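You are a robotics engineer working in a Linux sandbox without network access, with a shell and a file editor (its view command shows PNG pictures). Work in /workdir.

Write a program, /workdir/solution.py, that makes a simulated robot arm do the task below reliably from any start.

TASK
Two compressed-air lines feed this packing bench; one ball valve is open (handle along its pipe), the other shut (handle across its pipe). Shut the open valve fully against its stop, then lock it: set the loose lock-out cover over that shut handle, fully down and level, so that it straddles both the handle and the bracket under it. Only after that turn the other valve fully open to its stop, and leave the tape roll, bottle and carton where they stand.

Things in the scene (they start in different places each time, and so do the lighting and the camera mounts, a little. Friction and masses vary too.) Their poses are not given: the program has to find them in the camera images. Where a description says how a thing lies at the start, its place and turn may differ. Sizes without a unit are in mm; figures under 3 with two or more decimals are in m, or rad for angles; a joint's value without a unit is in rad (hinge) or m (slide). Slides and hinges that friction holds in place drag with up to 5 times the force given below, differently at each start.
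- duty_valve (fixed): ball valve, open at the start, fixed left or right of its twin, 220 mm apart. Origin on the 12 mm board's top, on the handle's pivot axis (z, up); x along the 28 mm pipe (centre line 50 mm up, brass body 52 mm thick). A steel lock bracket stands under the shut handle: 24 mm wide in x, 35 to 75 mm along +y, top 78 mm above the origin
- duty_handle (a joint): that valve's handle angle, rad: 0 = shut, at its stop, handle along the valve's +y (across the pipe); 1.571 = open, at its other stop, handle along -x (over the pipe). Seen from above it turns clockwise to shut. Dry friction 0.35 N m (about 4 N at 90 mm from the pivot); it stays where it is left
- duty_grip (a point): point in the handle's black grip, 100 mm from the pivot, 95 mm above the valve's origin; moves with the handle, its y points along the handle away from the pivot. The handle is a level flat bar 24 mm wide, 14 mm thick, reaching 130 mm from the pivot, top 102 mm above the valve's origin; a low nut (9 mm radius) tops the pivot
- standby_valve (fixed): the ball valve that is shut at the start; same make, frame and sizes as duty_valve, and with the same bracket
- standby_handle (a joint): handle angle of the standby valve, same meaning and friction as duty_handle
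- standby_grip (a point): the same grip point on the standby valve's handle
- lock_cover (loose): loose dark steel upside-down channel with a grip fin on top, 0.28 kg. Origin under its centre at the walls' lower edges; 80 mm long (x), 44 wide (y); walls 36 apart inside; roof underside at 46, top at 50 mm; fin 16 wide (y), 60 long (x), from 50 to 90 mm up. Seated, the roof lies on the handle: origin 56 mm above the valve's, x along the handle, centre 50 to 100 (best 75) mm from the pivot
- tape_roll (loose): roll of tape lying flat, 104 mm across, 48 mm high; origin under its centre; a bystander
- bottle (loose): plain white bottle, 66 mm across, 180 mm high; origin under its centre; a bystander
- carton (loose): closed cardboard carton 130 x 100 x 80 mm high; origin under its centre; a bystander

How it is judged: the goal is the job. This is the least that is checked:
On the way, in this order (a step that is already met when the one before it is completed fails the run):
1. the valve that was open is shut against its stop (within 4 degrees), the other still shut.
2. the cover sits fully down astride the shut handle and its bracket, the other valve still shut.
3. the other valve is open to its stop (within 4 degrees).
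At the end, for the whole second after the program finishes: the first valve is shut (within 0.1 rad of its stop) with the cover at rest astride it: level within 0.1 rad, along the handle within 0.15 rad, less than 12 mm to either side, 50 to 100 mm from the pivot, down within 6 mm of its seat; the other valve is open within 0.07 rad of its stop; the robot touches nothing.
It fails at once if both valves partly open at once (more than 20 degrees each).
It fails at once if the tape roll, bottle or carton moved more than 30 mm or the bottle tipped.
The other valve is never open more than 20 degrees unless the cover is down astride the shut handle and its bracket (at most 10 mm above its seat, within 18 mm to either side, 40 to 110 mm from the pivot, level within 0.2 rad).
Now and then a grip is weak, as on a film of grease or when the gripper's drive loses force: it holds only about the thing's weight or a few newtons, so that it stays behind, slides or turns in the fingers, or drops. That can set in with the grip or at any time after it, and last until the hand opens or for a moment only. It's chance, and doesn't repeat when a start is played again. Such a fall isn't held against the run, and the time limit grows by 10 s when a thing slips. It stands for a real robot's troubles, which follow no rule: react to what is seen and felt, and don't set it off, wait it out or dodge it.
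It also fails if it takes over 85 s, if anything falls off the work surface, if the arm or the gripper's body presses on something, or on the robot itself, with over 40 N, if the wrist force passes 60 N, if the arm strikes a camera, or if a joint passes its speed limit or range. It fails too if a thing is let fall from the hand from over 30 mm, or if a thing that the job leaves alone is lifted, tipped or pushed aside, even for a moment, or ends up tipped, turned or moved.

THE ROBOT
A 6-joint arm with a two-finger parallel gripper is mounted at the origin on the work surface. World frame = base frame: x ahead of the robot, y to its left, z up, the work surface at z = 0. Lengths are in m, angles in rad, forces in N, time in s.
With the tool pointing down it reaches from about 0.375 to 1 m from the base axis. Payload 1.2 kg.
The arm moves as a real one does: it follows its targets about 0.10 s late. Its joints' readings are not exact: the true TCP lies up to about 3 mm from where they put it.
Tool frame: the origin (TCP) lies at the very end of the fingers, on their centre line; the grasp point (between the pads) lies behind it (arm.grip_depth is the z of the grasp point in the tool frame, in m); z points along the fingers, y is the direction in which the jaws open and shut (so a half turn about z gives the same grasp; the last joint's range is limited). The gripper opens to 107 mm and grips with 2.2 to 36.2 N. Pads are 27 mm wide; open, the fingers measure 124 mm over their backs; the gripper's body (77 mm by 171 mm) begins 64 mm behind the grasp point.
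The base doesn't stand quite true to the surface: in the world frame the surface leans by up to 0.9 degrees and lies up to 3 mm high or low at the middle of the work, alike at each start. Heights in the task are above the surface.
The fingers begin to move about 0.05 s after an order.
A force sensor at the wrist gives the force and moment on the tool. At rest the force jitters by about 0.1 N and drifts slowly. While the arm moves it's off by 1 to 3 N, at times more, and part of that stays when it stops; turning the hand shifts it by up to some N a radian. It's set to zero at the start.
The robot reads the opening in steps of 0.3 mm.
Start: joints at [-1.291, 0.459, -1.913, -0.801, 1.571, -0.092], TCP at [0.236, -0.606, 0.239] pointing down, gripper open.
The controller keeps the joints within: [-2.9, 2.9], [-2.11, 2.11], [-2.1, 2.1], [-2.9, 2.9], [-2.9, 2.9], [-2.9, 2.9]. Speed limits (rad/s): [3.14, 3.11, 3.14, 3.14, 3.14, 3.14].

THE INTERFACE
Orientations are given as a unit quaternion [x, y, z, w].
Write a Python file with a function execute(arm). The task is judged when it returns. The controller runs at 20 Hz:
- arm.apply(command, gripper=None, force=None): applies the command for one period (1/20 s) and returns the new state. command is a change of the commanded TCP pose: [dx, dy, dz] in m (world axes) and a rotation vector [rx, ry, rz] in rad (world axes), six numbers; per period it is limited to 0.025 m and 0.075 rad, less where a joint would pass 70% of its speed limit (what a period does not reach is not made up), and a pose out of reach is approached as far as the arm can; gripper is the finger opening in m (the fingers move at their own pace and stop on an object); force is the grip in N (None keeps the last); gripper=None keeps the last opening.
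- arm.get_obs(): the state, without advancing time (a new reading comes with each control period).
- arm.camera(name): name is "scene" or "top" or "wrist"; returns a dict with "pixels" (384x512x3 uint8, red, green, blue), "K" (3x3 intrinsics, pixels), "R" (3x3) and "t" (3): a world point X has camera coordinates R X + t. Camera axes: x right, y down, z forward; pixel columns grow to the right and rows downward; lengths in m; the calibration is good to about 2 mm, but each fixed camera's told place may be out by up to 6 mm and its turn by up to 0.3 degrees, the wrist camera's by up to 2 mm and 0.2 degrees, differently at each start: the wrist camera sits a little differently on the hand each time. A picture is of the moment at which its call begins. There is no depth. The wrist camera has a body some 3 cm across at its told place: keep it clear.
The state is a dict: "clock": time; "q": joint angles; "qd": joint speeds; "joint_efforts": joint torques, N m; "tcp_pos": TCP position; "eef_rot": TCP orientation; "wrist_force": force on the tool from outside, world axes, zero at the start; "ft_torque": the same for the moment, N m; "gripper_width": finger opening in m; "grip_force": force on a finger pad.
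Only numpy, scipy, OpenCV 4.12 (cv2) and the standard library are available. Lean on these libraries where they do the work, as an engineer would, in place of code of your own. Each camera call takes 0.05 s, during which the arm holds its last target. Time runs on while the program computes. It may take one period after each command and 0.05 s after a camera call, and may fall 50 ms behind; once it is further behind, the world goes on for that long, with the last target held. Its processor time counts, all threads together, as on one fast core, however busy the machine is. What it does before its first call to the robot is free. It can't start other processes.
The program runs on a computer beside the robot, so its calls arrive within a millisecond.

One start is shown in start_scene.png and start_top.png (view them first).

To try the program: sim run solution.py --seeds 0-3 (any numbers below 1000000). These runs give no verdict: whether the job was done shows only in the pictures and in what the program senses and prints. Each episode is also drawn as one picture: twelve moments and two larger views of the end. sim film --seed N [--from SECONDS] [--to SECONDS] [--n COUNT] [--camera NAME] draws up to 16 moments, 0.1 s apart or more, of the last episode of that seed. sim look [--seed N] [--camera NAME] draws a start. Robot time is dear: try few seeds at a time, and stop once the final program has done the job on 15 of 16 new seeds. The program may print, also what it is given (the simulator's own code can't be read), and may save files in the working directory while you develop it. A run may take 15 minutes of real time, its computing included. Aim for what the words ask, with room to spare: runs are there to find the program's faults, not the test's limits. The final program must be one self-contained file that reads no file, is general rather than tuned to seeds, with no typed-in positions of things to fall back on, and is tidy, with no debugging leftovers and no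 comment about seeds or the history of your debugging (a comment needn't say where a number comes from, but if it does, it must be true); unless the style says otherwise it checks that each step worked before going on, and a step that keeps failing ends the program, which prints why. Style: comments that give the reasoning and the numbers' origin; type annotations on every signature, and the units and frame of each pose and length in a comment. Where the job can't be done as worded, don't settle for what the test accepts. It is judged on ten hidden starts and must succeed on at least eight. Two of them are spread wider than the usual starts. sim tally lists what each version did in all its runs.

View /workdir/start_scene.png

View /workdir/start_top.png

```bash
cd /workdir; ls -la; sim --help; sim run --help; sim look --help; sim film --help; nproc; python3 -c "import cv2,scipy,numpy;print(cv2.__version__,scipy.__version__,numpy.__version__)"
```

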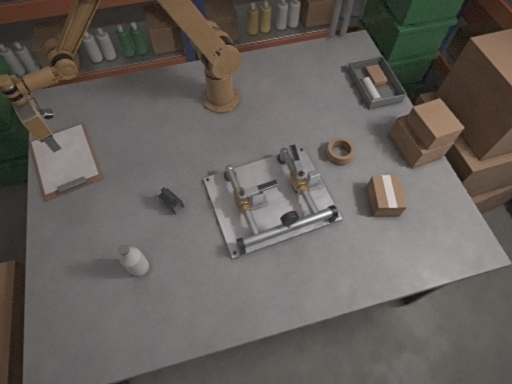

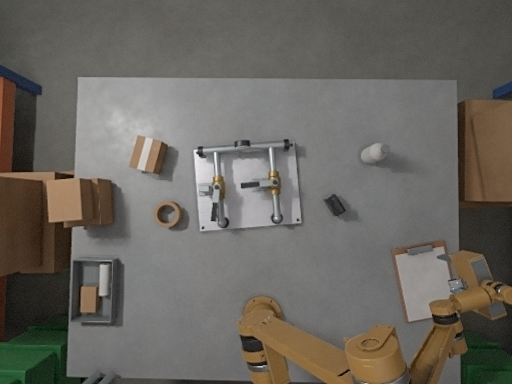

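```text
total 508
drwxr-xr-x  3 agent agent   4096 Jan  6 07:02 .
drwxr-xr-x 23 root  root    4096 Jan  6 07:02 ..
drwxr-xr-x  2 agent agent   4096 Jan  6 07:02 pics
-rw-r--r--  1 agent agent 255338 Jan  1  1970 start_scene.png
-rw-r--r--  1 agent agent 245987 Jan  1  1970 start_top.png
usage: sim [-h] {run,look,film,tally} ...

positional arguments:
  {run,look,film,tally}

options:
  -h, --help            show this help message and exit
usage: sim run [-h] [--seeds SEEDS] [--film] program

positional arguments:
  program

options:
  -h, --help     show this help message and exit
  --seeds SEEDS
  --film
usage: sim look [-h] [--seed SEED] [--camera CAMERA]

options:
  -h, --help       show this help message and exit
  --seed SEED
  --camera CAMERA
usage: sim film [-h] [--seed SEED] [--from START] [--to STOP] [--n N]
                [--camera CAMERA]

options:
  -h, --help       show this help message and exit
  --seed SEED
  --from START
  --to STOP
  --n N
  --camera CAMERA
4
4.12.0 1.16.1 2.3.5
```

```bash
cd /workdir; for s in 1 2 3 4 5 6; do sim look --seed $s --camera top; done; sim look --seed 1 --camera wrist; sim look --seed 1; ls -la pics; sim tally
```

```text
picture: /workdir/pics/look_1.png
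picture: /workdir/pics/look_2.png
picture: /workdir/pics/look_3.png
picture: /workdir/pics/look_4.png
picture: /workdir/pics/look_5.png
picture: /workdir/pics/look_6.png
picture: /workdir/pics/look_7.png
picture: /workdir/pics/look_8.png
total 1944
drwxr-xr-x 2 agent agent   4096 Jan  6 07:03 .
drwxr-xr-x 3 agent agent   4096 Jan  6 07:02 ..
-rw-r--r-- 1 agent agent 245172 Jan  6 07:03 look_1.png
-rw-r--r-- 1 agent agent 246191 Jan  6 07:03 look_2.png
-rw-r--r-- 1 agent agent 245232 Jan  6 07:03 look_3.png
-rw-r--r-- 1 agent agent 245268 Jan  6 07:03 look_4.png
-rw-r--r-- 1 agent agent 245634 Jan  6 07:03 look_5.png
-rw-r--r-- 1 agent agent 242279 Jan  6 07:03 look_6.png
-rw-r--r-- 1 agent agent 233564 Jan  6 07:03 look_7.png
-rw-r--r-- 1 agent agent 263452 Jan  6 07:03 look_8.png
no runs yet
```

```bash
cd /workdir; python3 -c "
import cv2,numpy as np
im=[cv2.imread(f'pics/look_{i}.png') for i in range(1,9)]
print([i.shape for i in im])
cv2.imwrite('m.png',np.vstack([np.hstack(im[0:3]),np.hstack(im[3:6]),np.hstack(im[6:8]+[im[0]*0])]))"
```

View /workdir/m.png

```text
[(384, 512, 3), (384, 512, 3), (384, 512, 3), (384, 512, 3), (384, 512, 3), (384, 512, 3), (384, 512, 3), (384, 512, 3)]
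```

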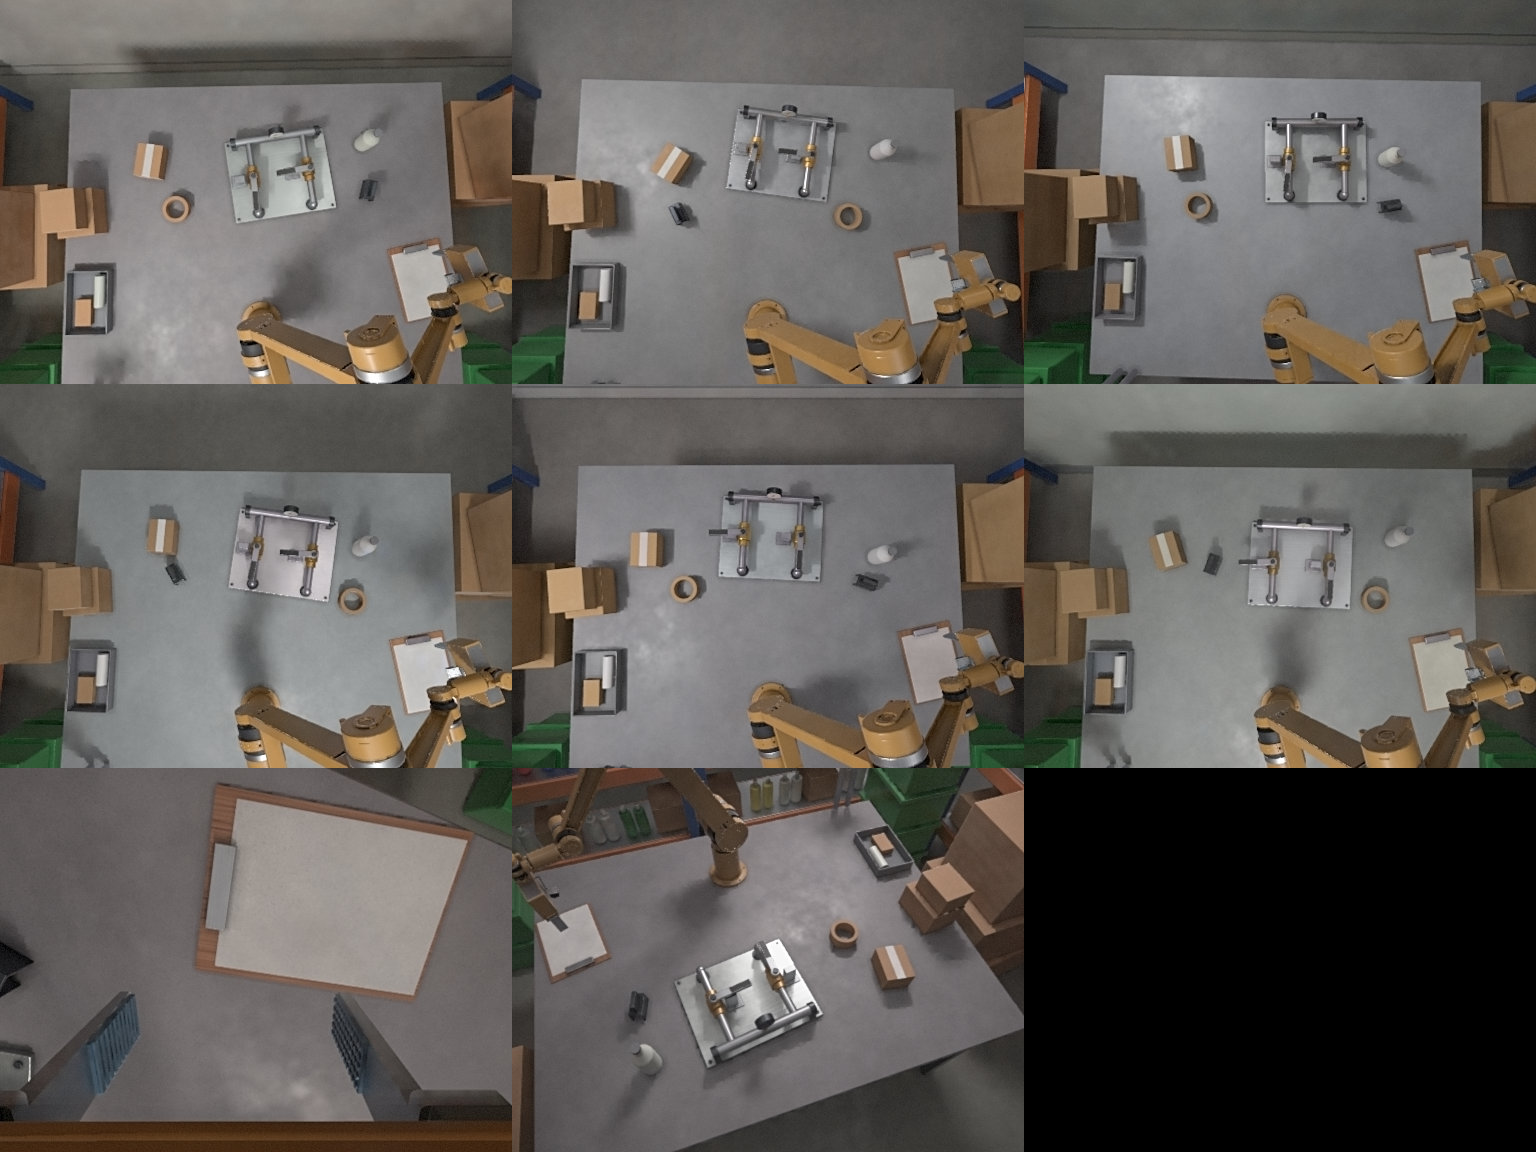

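```bash
cd /workdir; mkdir -p data; cat > probe.py <<'E'
import numpy as np, pickle, time, os
from scipy.spatial.transform import Rotation as Rot
def execute(arm):
    np.set_printoptions(precision=4,suppress=True)
    o=arm.get_obs(); print(o, arm.grip_depth, [a for a in dir(arm) if not a.startswith('_')])
    d={}
    for n in ['scene','top','wrist']:
        c=arm.camera(n); d[n]=c
        print(n,c['K'],c['R'],-c['R'].T@c['t'])
    Rt=Rot.from_quat(o['eef_rot']).as_matrix()
    print('tool',Rt)
    c=d['wrist']; print('cam in tool',Rt.T@c['R'].T, Rt.T@(-c['R'].T@c['t']-o['tcp_pos']))
    pickle.dump(d,open('data/p%d.pkl'%len(os.listdir('data')),'wb'))
E
sim run probe.py --seeds 0
```

```text
seed 0: ran (1.45 s)
  peaks (forces smoothed over 0.04 s; joint_speed as a share of its limit): {'wrist_N': 0.03, 'joint_speed': 0.0}
  printed:
    {'clock': 0.0, 'q': array([-1.2914,  0.4585, -1.9129, -0.8   ,  1.5708, -0.0924]), 'qd': array([ 0.0009, -0.0005, -0.0016,  0.0001, -0.0013,  0.0002]), 'joint_efforts': array([ -0.192 , -23.1957,   8.9045,  -1.9817,  -0.0182,   0.014 ]), 'tcp_pos': array([ 0.2361, -0.6055,  0.2384]), 'eef_rot': array([ 0.8256, -0.5642, -0.0002, -0.0002]), 'wrist_force': array([0., 0., 0.]), 'ft_torque': array([-0.0001, -0.0013,  0.0008]), 'grip_force': 0.0, 'gripper_width': 0.106865} -0.0115 ['PlanningError', 'apply', 'camera', 'get_obs', 'grip_depth']
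    scene [[364.5085   0.     257.6861]
     [  0.     364.5085 191.417 ]
     [  0.       0.       1.    ]] [[ 0.2692  0.9631  0.0048]
     [ 0.8479 -0.2346 -0.4755]
     [-0.4568  0.132  -0.8797]] [ 1.0972 -0.1547  1.2214]
    top [[300.249    0.     257.2246]
     [  0.     300.249  189.7555]
     [  0.       0.       1.    ]] [[-0.0074 -1.      0.005 ]
     [-0.9964  0.007  -0.0842]
     [ 0.0841 -0.0056 -0.9964]] [0.4269 0.0057 1.2287]
    wrist [[318.0696   0.     253.8381]
     [  0.     318.0696 183.9477]
     [  0.       0.       1.    ]] [[-0.9317 -0.3632 -0.0003]
     [-0.3463  0.888   0.3025]
     [-0.1096  0.2819 -0.9532]] [ 0.2578 -0.6869  0.3973]
    tool [[ 0.3633 -0.9317 -0.0002]
     [-0.9317 -0.3633  0.0006]
     [-0.0006 -0.0001 -1.    ]]
    cam in tool [[-0.0001 -0.9533 -0.3019]
     [ 1.     -0.     -0.0002]
     [ 0.0002 -0.3019  0.9533]] [ 0.0836  0.0093 -0.159 ]
1 run
```

```bash
cd /workdir; rm data/*; cat > probe.py <<'E'
import numpy as np, pickle, time, os
def execute(arm):
    d={n:arm.camera(n) for n in ['scene','top','wrist']}
    pickle.dump(d,open('data/p%d.pkl'%int(d['top']['pixels'].sum()),'wb'))
    print(int(d['top']['pixels'].sum()))
E
sim run probe.py --seeds 0-15 | grep -E "^ +[0-9]+$" | awk '{print "mv data/p"$1".pkl data/start"NR-1".pkl"}' | sh; ls data
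cat > rect.py <<'E'
import pickle,cv2,numpy as np
def rect(c,z,x0,x1,y0,y1,res):
    xs=np.arange(x1,x0,-res); ys=np.arange(y1,y0,-res)
    Y,X=np.meshgrid(ys,xs); P=np.stack([X,Y,X*0+z],-1)@c['R'].T+c['t']; P=P@c['K'].T
    return cv2.remap(c['pixels'],(P[...,0]/P[...,2]).astype('f4'),(P[...,1]/P[...,2]).astype('f4'),cv2.INTER_CUBIC)
if __name__=='__main__':
    im=[rect(pickle.load(open(f'data/start{i}.pkl','rb'))['top'],0.05,0.25,0.95,-0.6,0.6,0.0025) for i in range(16)]
    cv2.imwrite('m.png',np.vstack([np.hstack(im[i:i+4]) for i in range(0,16,4)])[...,::-1])
E
python3 rect.py
```

View /workdir/m.png

```text
start0.pkl
start1.pkl
start10.pkl
start11.pkl
start12.pkl
start13.pkl
start14.pkl
start15.pkl
start2.pkl
start3.pkl
start4.pkl
start5.pkl
start6.pkl
start7.pkl
start8.pkl
start9.pkl
```

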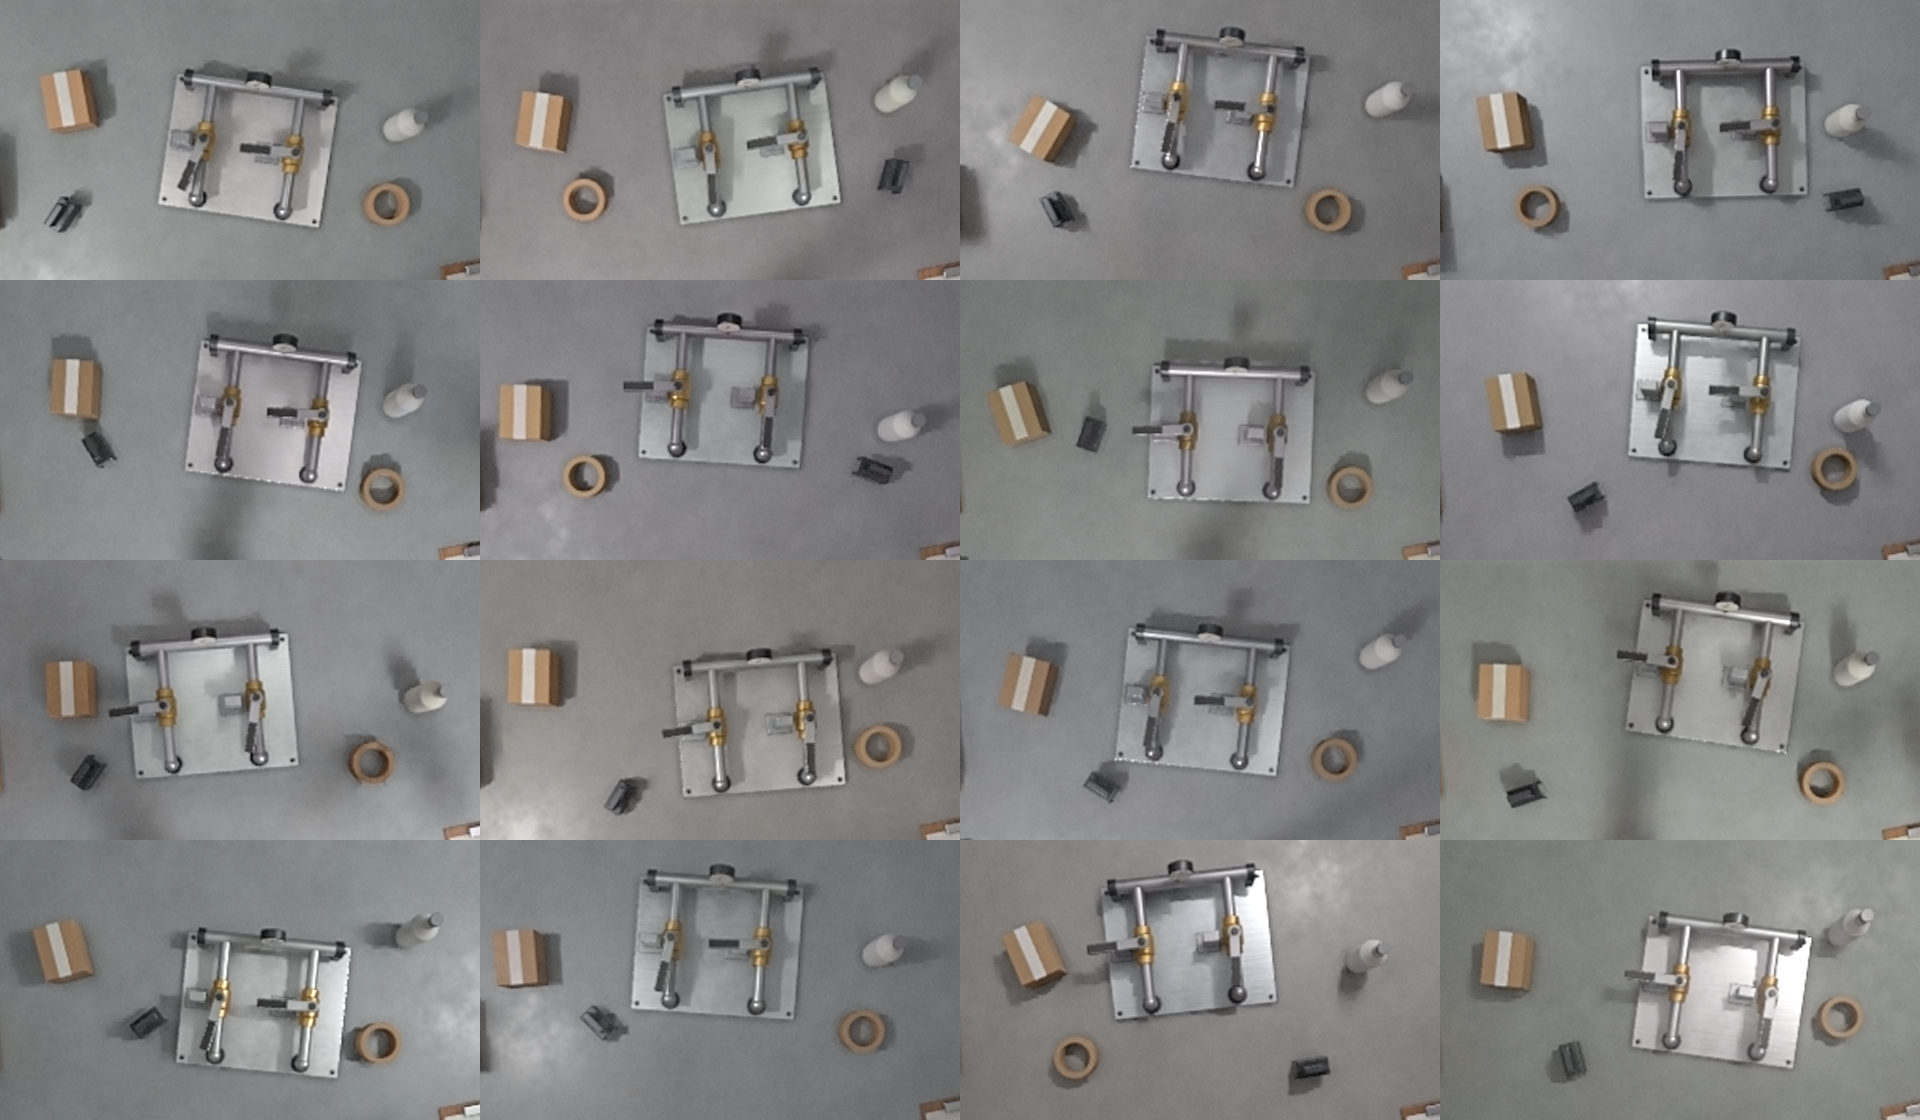

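```bash
cd /workdir; cat > t1.py <<'E'
import pickle,cv2,numpy as np
from rect import rect
out=[]
for i in range(16):
    im=rect(pickle.load(open(f'data/start{i}.pkl','rb'))['top'],0.065,0.25,0.95,-0.6,0.6,0.0025).astype('f4')
    r,g,b=im[...,0],im[...,1],im[...,2]
    y=np.clip((g-b)/(g+20)-0.0,0,1)
    out.append((y*400).clip(0,255).astype('u1'))
cv2.imwrite('m.png',np.vstack([np.hstack(out[i:i+4]) for i in range(0,16,4)]))
E
python3 t1.py
cat > probe2.py <<'E'
import numpy as np, pickle, time, os
from scipy.spatial.transform import Rotation as Rot
def down(yaw): return Rot.from_euler('z',yaw)*Rot.from_euler('x',np.pi)
def execute(arm):
    np.set_printoptions(precision=4,suppress=True)
    o=arm.get_obs(); st={'p':o['tcp_pos'].copy(),'R':Rot.from_quat(o['eef_rot'])}
    d=[]
    def go(p,R,g=None,T=None):
        p=np.array(p);p0=st['p'].copy();R0=st['R'];rv=(R*R0.inv()).as_rotvec()
        T=T or max(np.linalg.norm(p-p0)/0.22,np.linalg.norm(rv)/0.7,0.5);n=int(T*20);s0=0
        for i in range(1,n+1):
            u=i/n;s=u*u*(3-2*u)
            o=arm.apply(np.r_[(p-p0)*(s-s0),rv*(s-s0)],gripper=g);s0=s
        st['p']=p;st['R']=R
        for i in range(8):
            o=arm.apply(np.zeros(6)); print('  ',(o['tcp_pos']-p)*1000,end='')
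        print('\n',o['clock'],o['q'],o['wrist_force'],o['gripper_width'],(Rot.from_quat(o['eef_rot'])*R.inv()).as_rotvec())
        d.append({'o':o,**{n:arm.camera(n) for n in ['wrist','top','scene']}})
    go([0.5,-0.05,0.27],down(0))
    go([0.52,0.08,0.17],down(0))
    go([0.52,-0.12,0.17],down(0))
    go([0.55,-0.05,0.17],down(-1.57),g=0)
    go([0.45,0.42,0.17],down(0.5),g=0.107)
    go([0.43,0.43,0.12],down(1.5),g=0.04)
    pickle.dump(d,open('data/close0.pkl','wb'))
E
sim run probe2.py --seeds 0; python3 -c "
import pickle,cv2,numpy as np
d=pickle.load(open('data/close0.pkl','rb'))
im=[cv2.resize(x['wrist']['pixels'],None,fx=1.4,fy=1.4,interpolation=cv2.INTER_CUBIC) for x in d]
cv2.imwrite('m2.png',np.vstack([np.hstack(im[:2]),np.hstack(im[2:4]),np.hstack(im[4:])])[...,::-1])"
```

View /workdir/m.png

View /workdir/m2.png

```text
seed 0: ran (15.55 s)
  peaks (forces smoothed over 0.04 s; joint_speed as a share of its limit): {'wrist_N': 1.45, 'joint_speed': 0.36}
  printed:
       [ 39.227  -46.7686  34.8113]   [ 39.5096 -46.3106  34.7754]   [ 39.5744 -46.2909  34.7788]   [ 39.6019 -46.3029  34.8102]   [ 39.6264 -46.3101  34.8351]   [ 39.6471 -46.3127  34.8584]   [ 39.665  -46.3205  34.8783]   [ 39.6799 -46.3257  34.8922]
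     3.15 [-0.2837  0.2118 -2.0458 -0.6377  1.5645 -0.2832] [-3.4584 -1.5258 -0.187 ] 0.106865 [ 0.0077  0.0489 -0.0003]
       [ 51.615  -47.9813  40.9875]   [ 52.1264 -46.3678  39.9828]   [ 52.489  -46.1869  40.3284]   [ 52.6688 -46.2205  40.9075]   [ 52.7778 -46.358   41.4687]   [ 52.837  -46.4851  41.838 ]   [ 52.8621 -46.5834  42.0105]   [ 52.8694 -46.6346  42.0572]
     4.45 [-0.0485  0.3991 -2.0989 -0.8724  1.576  -0.0483] [-3.5221 -1.3646 -0.2361] 0.106865 [ 0.0079  0.0545 -0.0004]
       [ 48.1799 -43.7407  38.742 ]   [ 48.9955 -45.6418  39.1065]   [ 49.6282 -45.9928  39.4559]   [ 50.1179 -46.0077  39.7968]   [ 50.5481 -45.8923  40.0715]   [ 50.9029 -45.7909  40.2997]   [ 51.1764 -45.7547  40.4726]   [ 51.3857 -45.7571  40.5654]
     5.9 [-0.3782  0.4309 -2.0429 -0.8449  1.5568 -0.3783] [-3.5011 -1.4927  0.1683] 0.106865 [0.0085 0.0591 0.0005]
       [ 52.0811 -46.3845  40.8146]   [ 52.0672 -46.2858  40.7717]   [ 52.0379 -46.2722  40.7487]   [ 52.0095 -46.2531  40.7228]   [ 51.9913 -46.2414  40.7061]   [ 51.9733 -46.2321  40.6913]   [ 51.9571 -46.2233  40.6765]   [ 51.9476 -46.219   40.6713]
     8.65 [-0.2781  0.4464 -2.0452 -0.9124  1.6294  1.2915] [ 0.9228 -0.6062  0.216 ] 0.000335 [ 0.0586 -0.0081  0.0002]
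       [ 59.4131 -46.6519  43.7229]   [ 59.3883 -46.3029  43.6927]   [ 59.4344 -46.2758  43.7115]   [ 59.4591 -46.2617  43.7355]   [ 59.4738 -46.2532  43.7477]   [ 59.4917 -46.2435  43.7674]   [ 59.511  -46.2305  43.786 ]   [ 59.5237 -46.2233  43.7966]
     12.15 [ 0.536   0.4757 -1.941  -0.7846  1.5763  0.0358] [-3.754  -3.0588 -0.0341] 0.106865 [-0.0266  0.0555  0.0001]
       [ 59.7759 -46.1156  43.7838]   [ 59.6804 -46.0856  43.6138]   [ 59.6885 -46.0733  43.6268]   [ 59.692  -46.0789  43.6282]   [ 59.6675 -46.0982  43.6071]   [ 59.6366 -46.1206  43.5839]   [ 59.6104 -46.1388  43.5648]   [ 59.5891 -46.1522  43.5476]
     14.1 [ 0.5849  0.5482 -2.0218 -0.9588  1.5239 -0.9143] [-2.6823 -5.7035  0.3483] 0.039865000000000005 [-0.0614  0.0078  0.0001]
seed 0 drawn, picture: /workdir/pics/film_18_0.png
1 run
```

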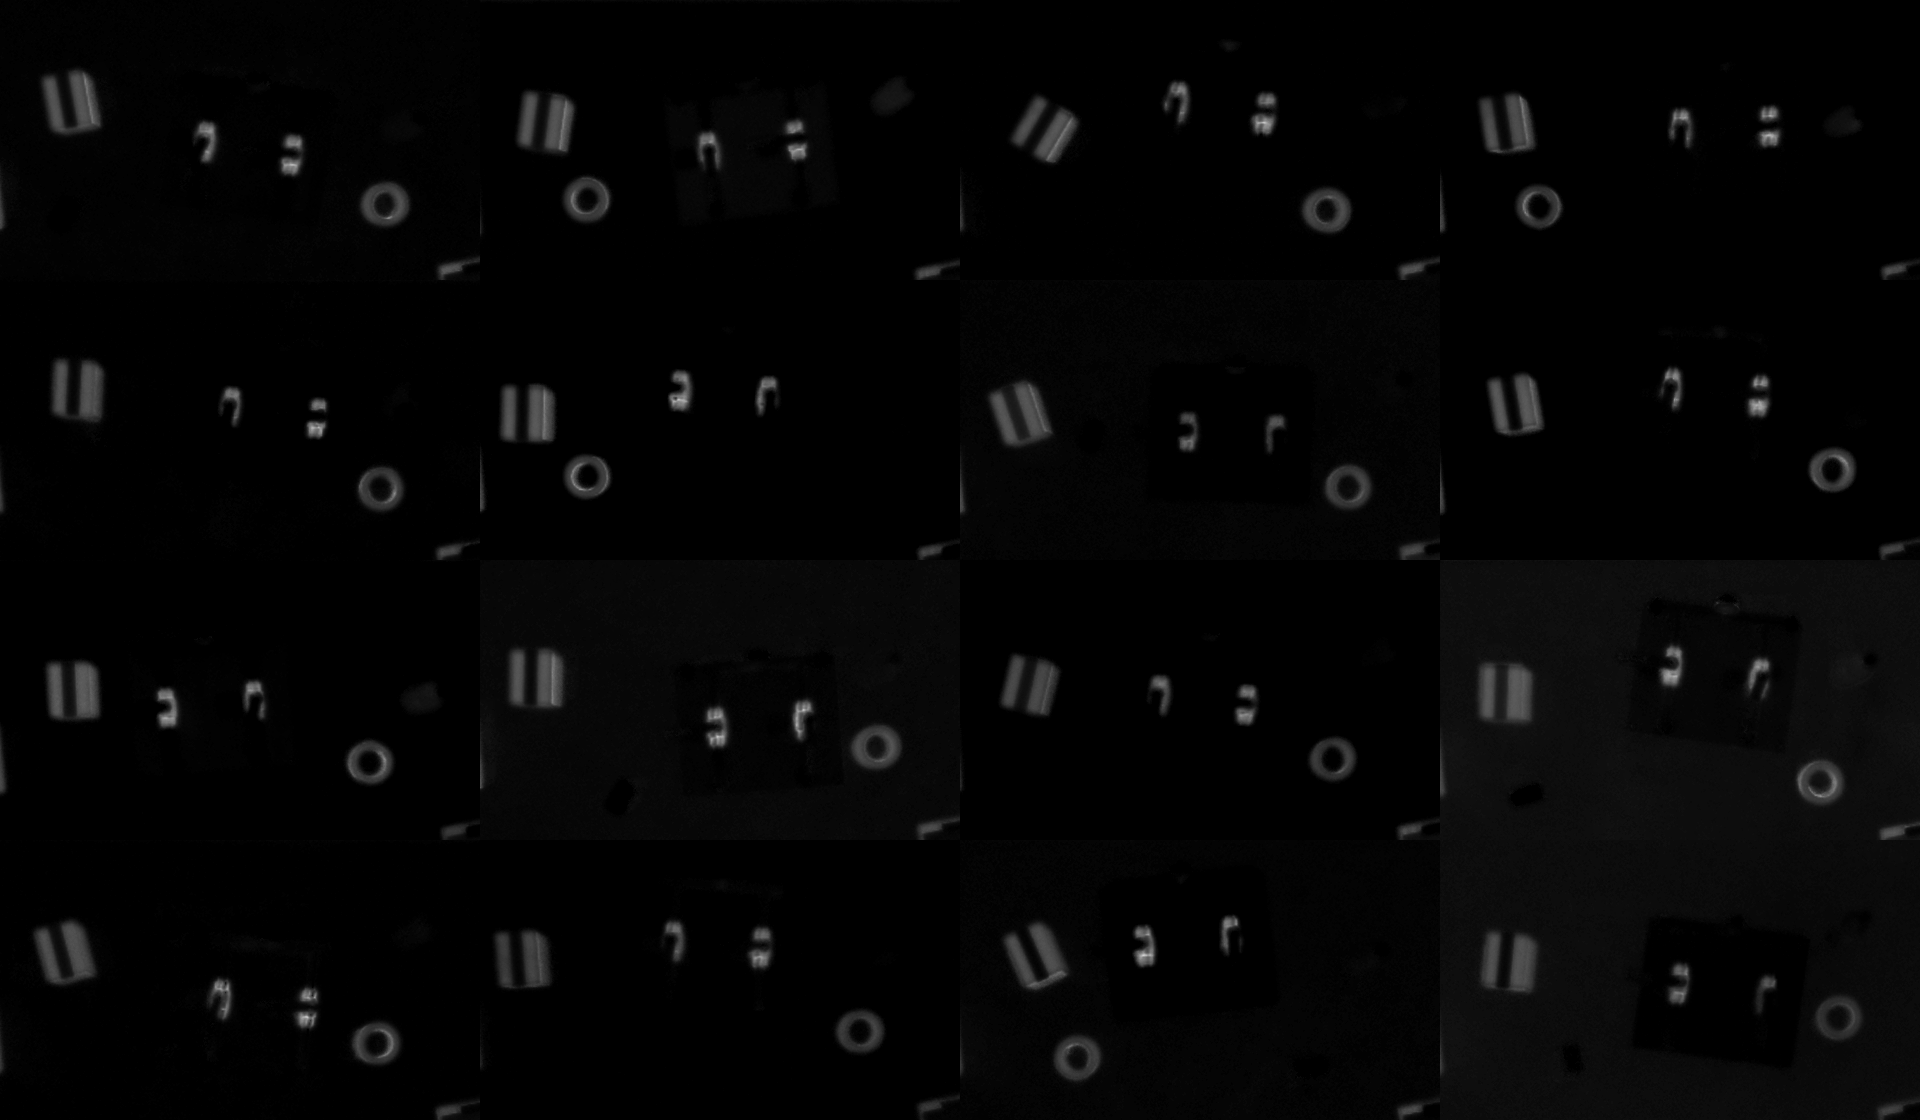

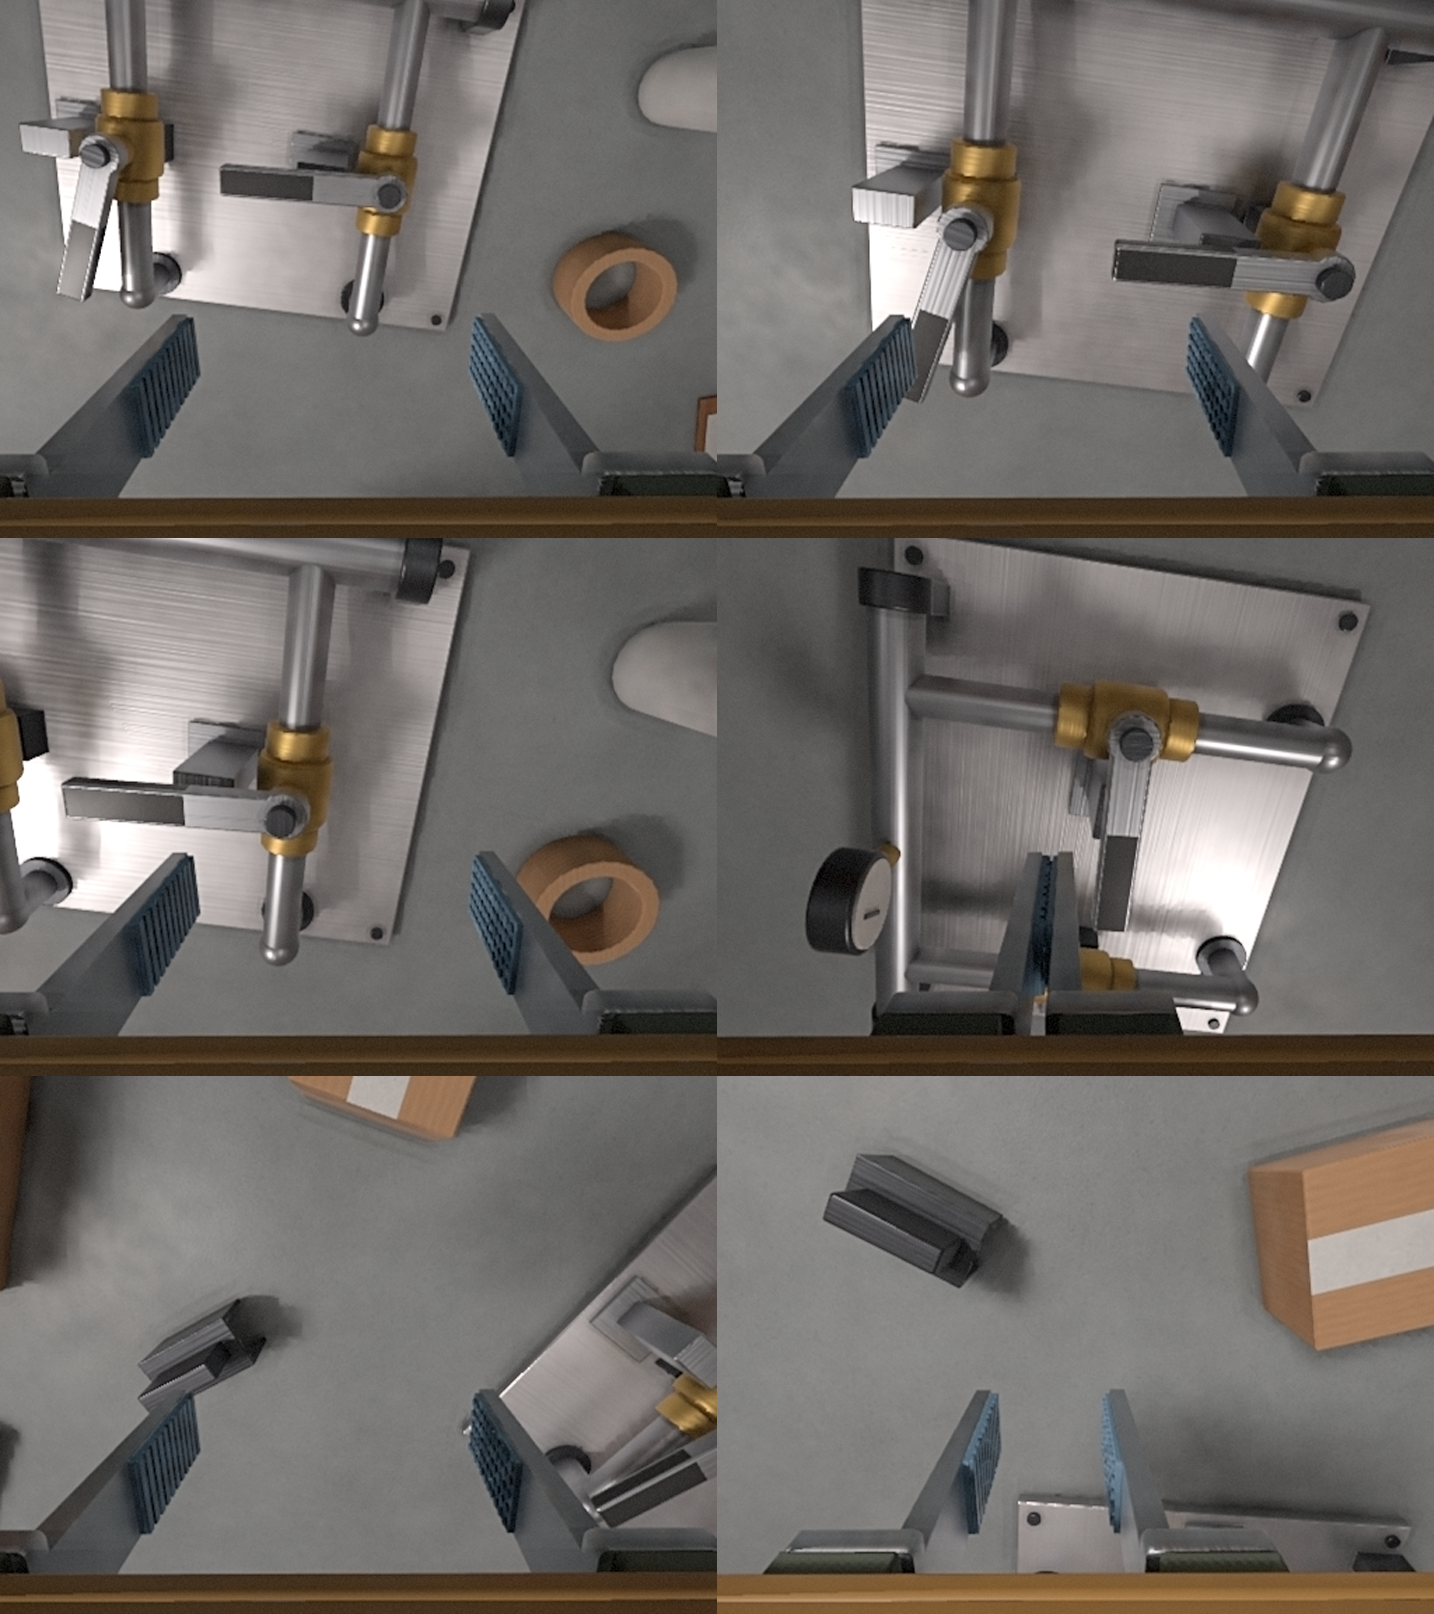

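```bash
cd /workdir; cat > kin.py <<'E'
import pickle,numpy as np
from scipy.spatial.transform import Rotation as Rot
from scipy.optimize import least_squares
np.set_printoptions(precision=4,suppress=True)
d=pickle.load(open('data/close0.pkl','rb'))
obs=[x['o'] for x in d]+[dict(q=np.array([-1.2914,0.4585,-1.9129,-0.8,1.5708,-0.0924]),tcp_pos=np.array([0.2361,-0.6055,0.2384]),eef_rot=np.array([ 0.8256, -0.5642, -0.0002, -0.0002]))]
def fk(q,p,s5=1):
    d1,a2,a3,d4,d5,d6=p
    R1=Rot.from_euler('z',q[0]);R2=R1*Rot.from_euler('y',q[1]);R3=R2*Rot.from_euler('y',-q[2]);R4=R3*Rot.from_euler('y',q[3])
    R5=R4*Rot.from_euler('z',s5*(q[4]-np.pi/2))
    R6=R5*Rot.from_euler('y',np.pi/2)*Rot.from_euler('z',q[5]+np.pi)
    return np.array([0,0,d1])+R2.apply([0,0,a2])+R3.apply([0,0,a3])+R4.apply([0,d4,d5])+R6.apply([0,0,d6]),R6
for s5 in (1,-1):
    r=least_squares(lambda p:np.concatenate([fk(o['q'],p,s5)[0]-o['tcp_pos'] for o in obs]),[.2,.4,.4,.06,.1,.25])
    print(s5,r.x,np.abs(r.fun).max(),[ (fk(o['q'],r.x,s5)[1].inv()*Rot.from_quat(o['eef_rot'])).as_rotvec() for o in obs])
E
python3 kin.py
```

View /workdir/pics/film_18_0.png

```text
1 [0.2637 0.5184 0.3792 0.06   0.1538 0.2179] 2.0526704455070544e-05 [array([-0.,  0.,  0.]), array([-0., -0., -0.]), array([-0., -0., -0.]), array([-0.,  0.,  0.]), array([-0.,  0.,  0.]), array([-0., -0.,  0.]), array([ 0.,  0., -0.])]
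-1 [-0.0182  0.5313  0.384   0.06    0.1347 -0.0556] 0.01054323864212281 [array([-0.0121, -0.0035,  0.    ]), array([ 0.0105,  0.0005, -0.    ]), array([-0.026 , -0.0103, -0.    ]), array([ 0.0323, -0.1127,  0.    ]), array([ 0.0109, -0.0004,  0.    ]), array([-0.0572, -0.0742,  0.    ]), array([ 0.0001,  0.    , -0.    ])]
```

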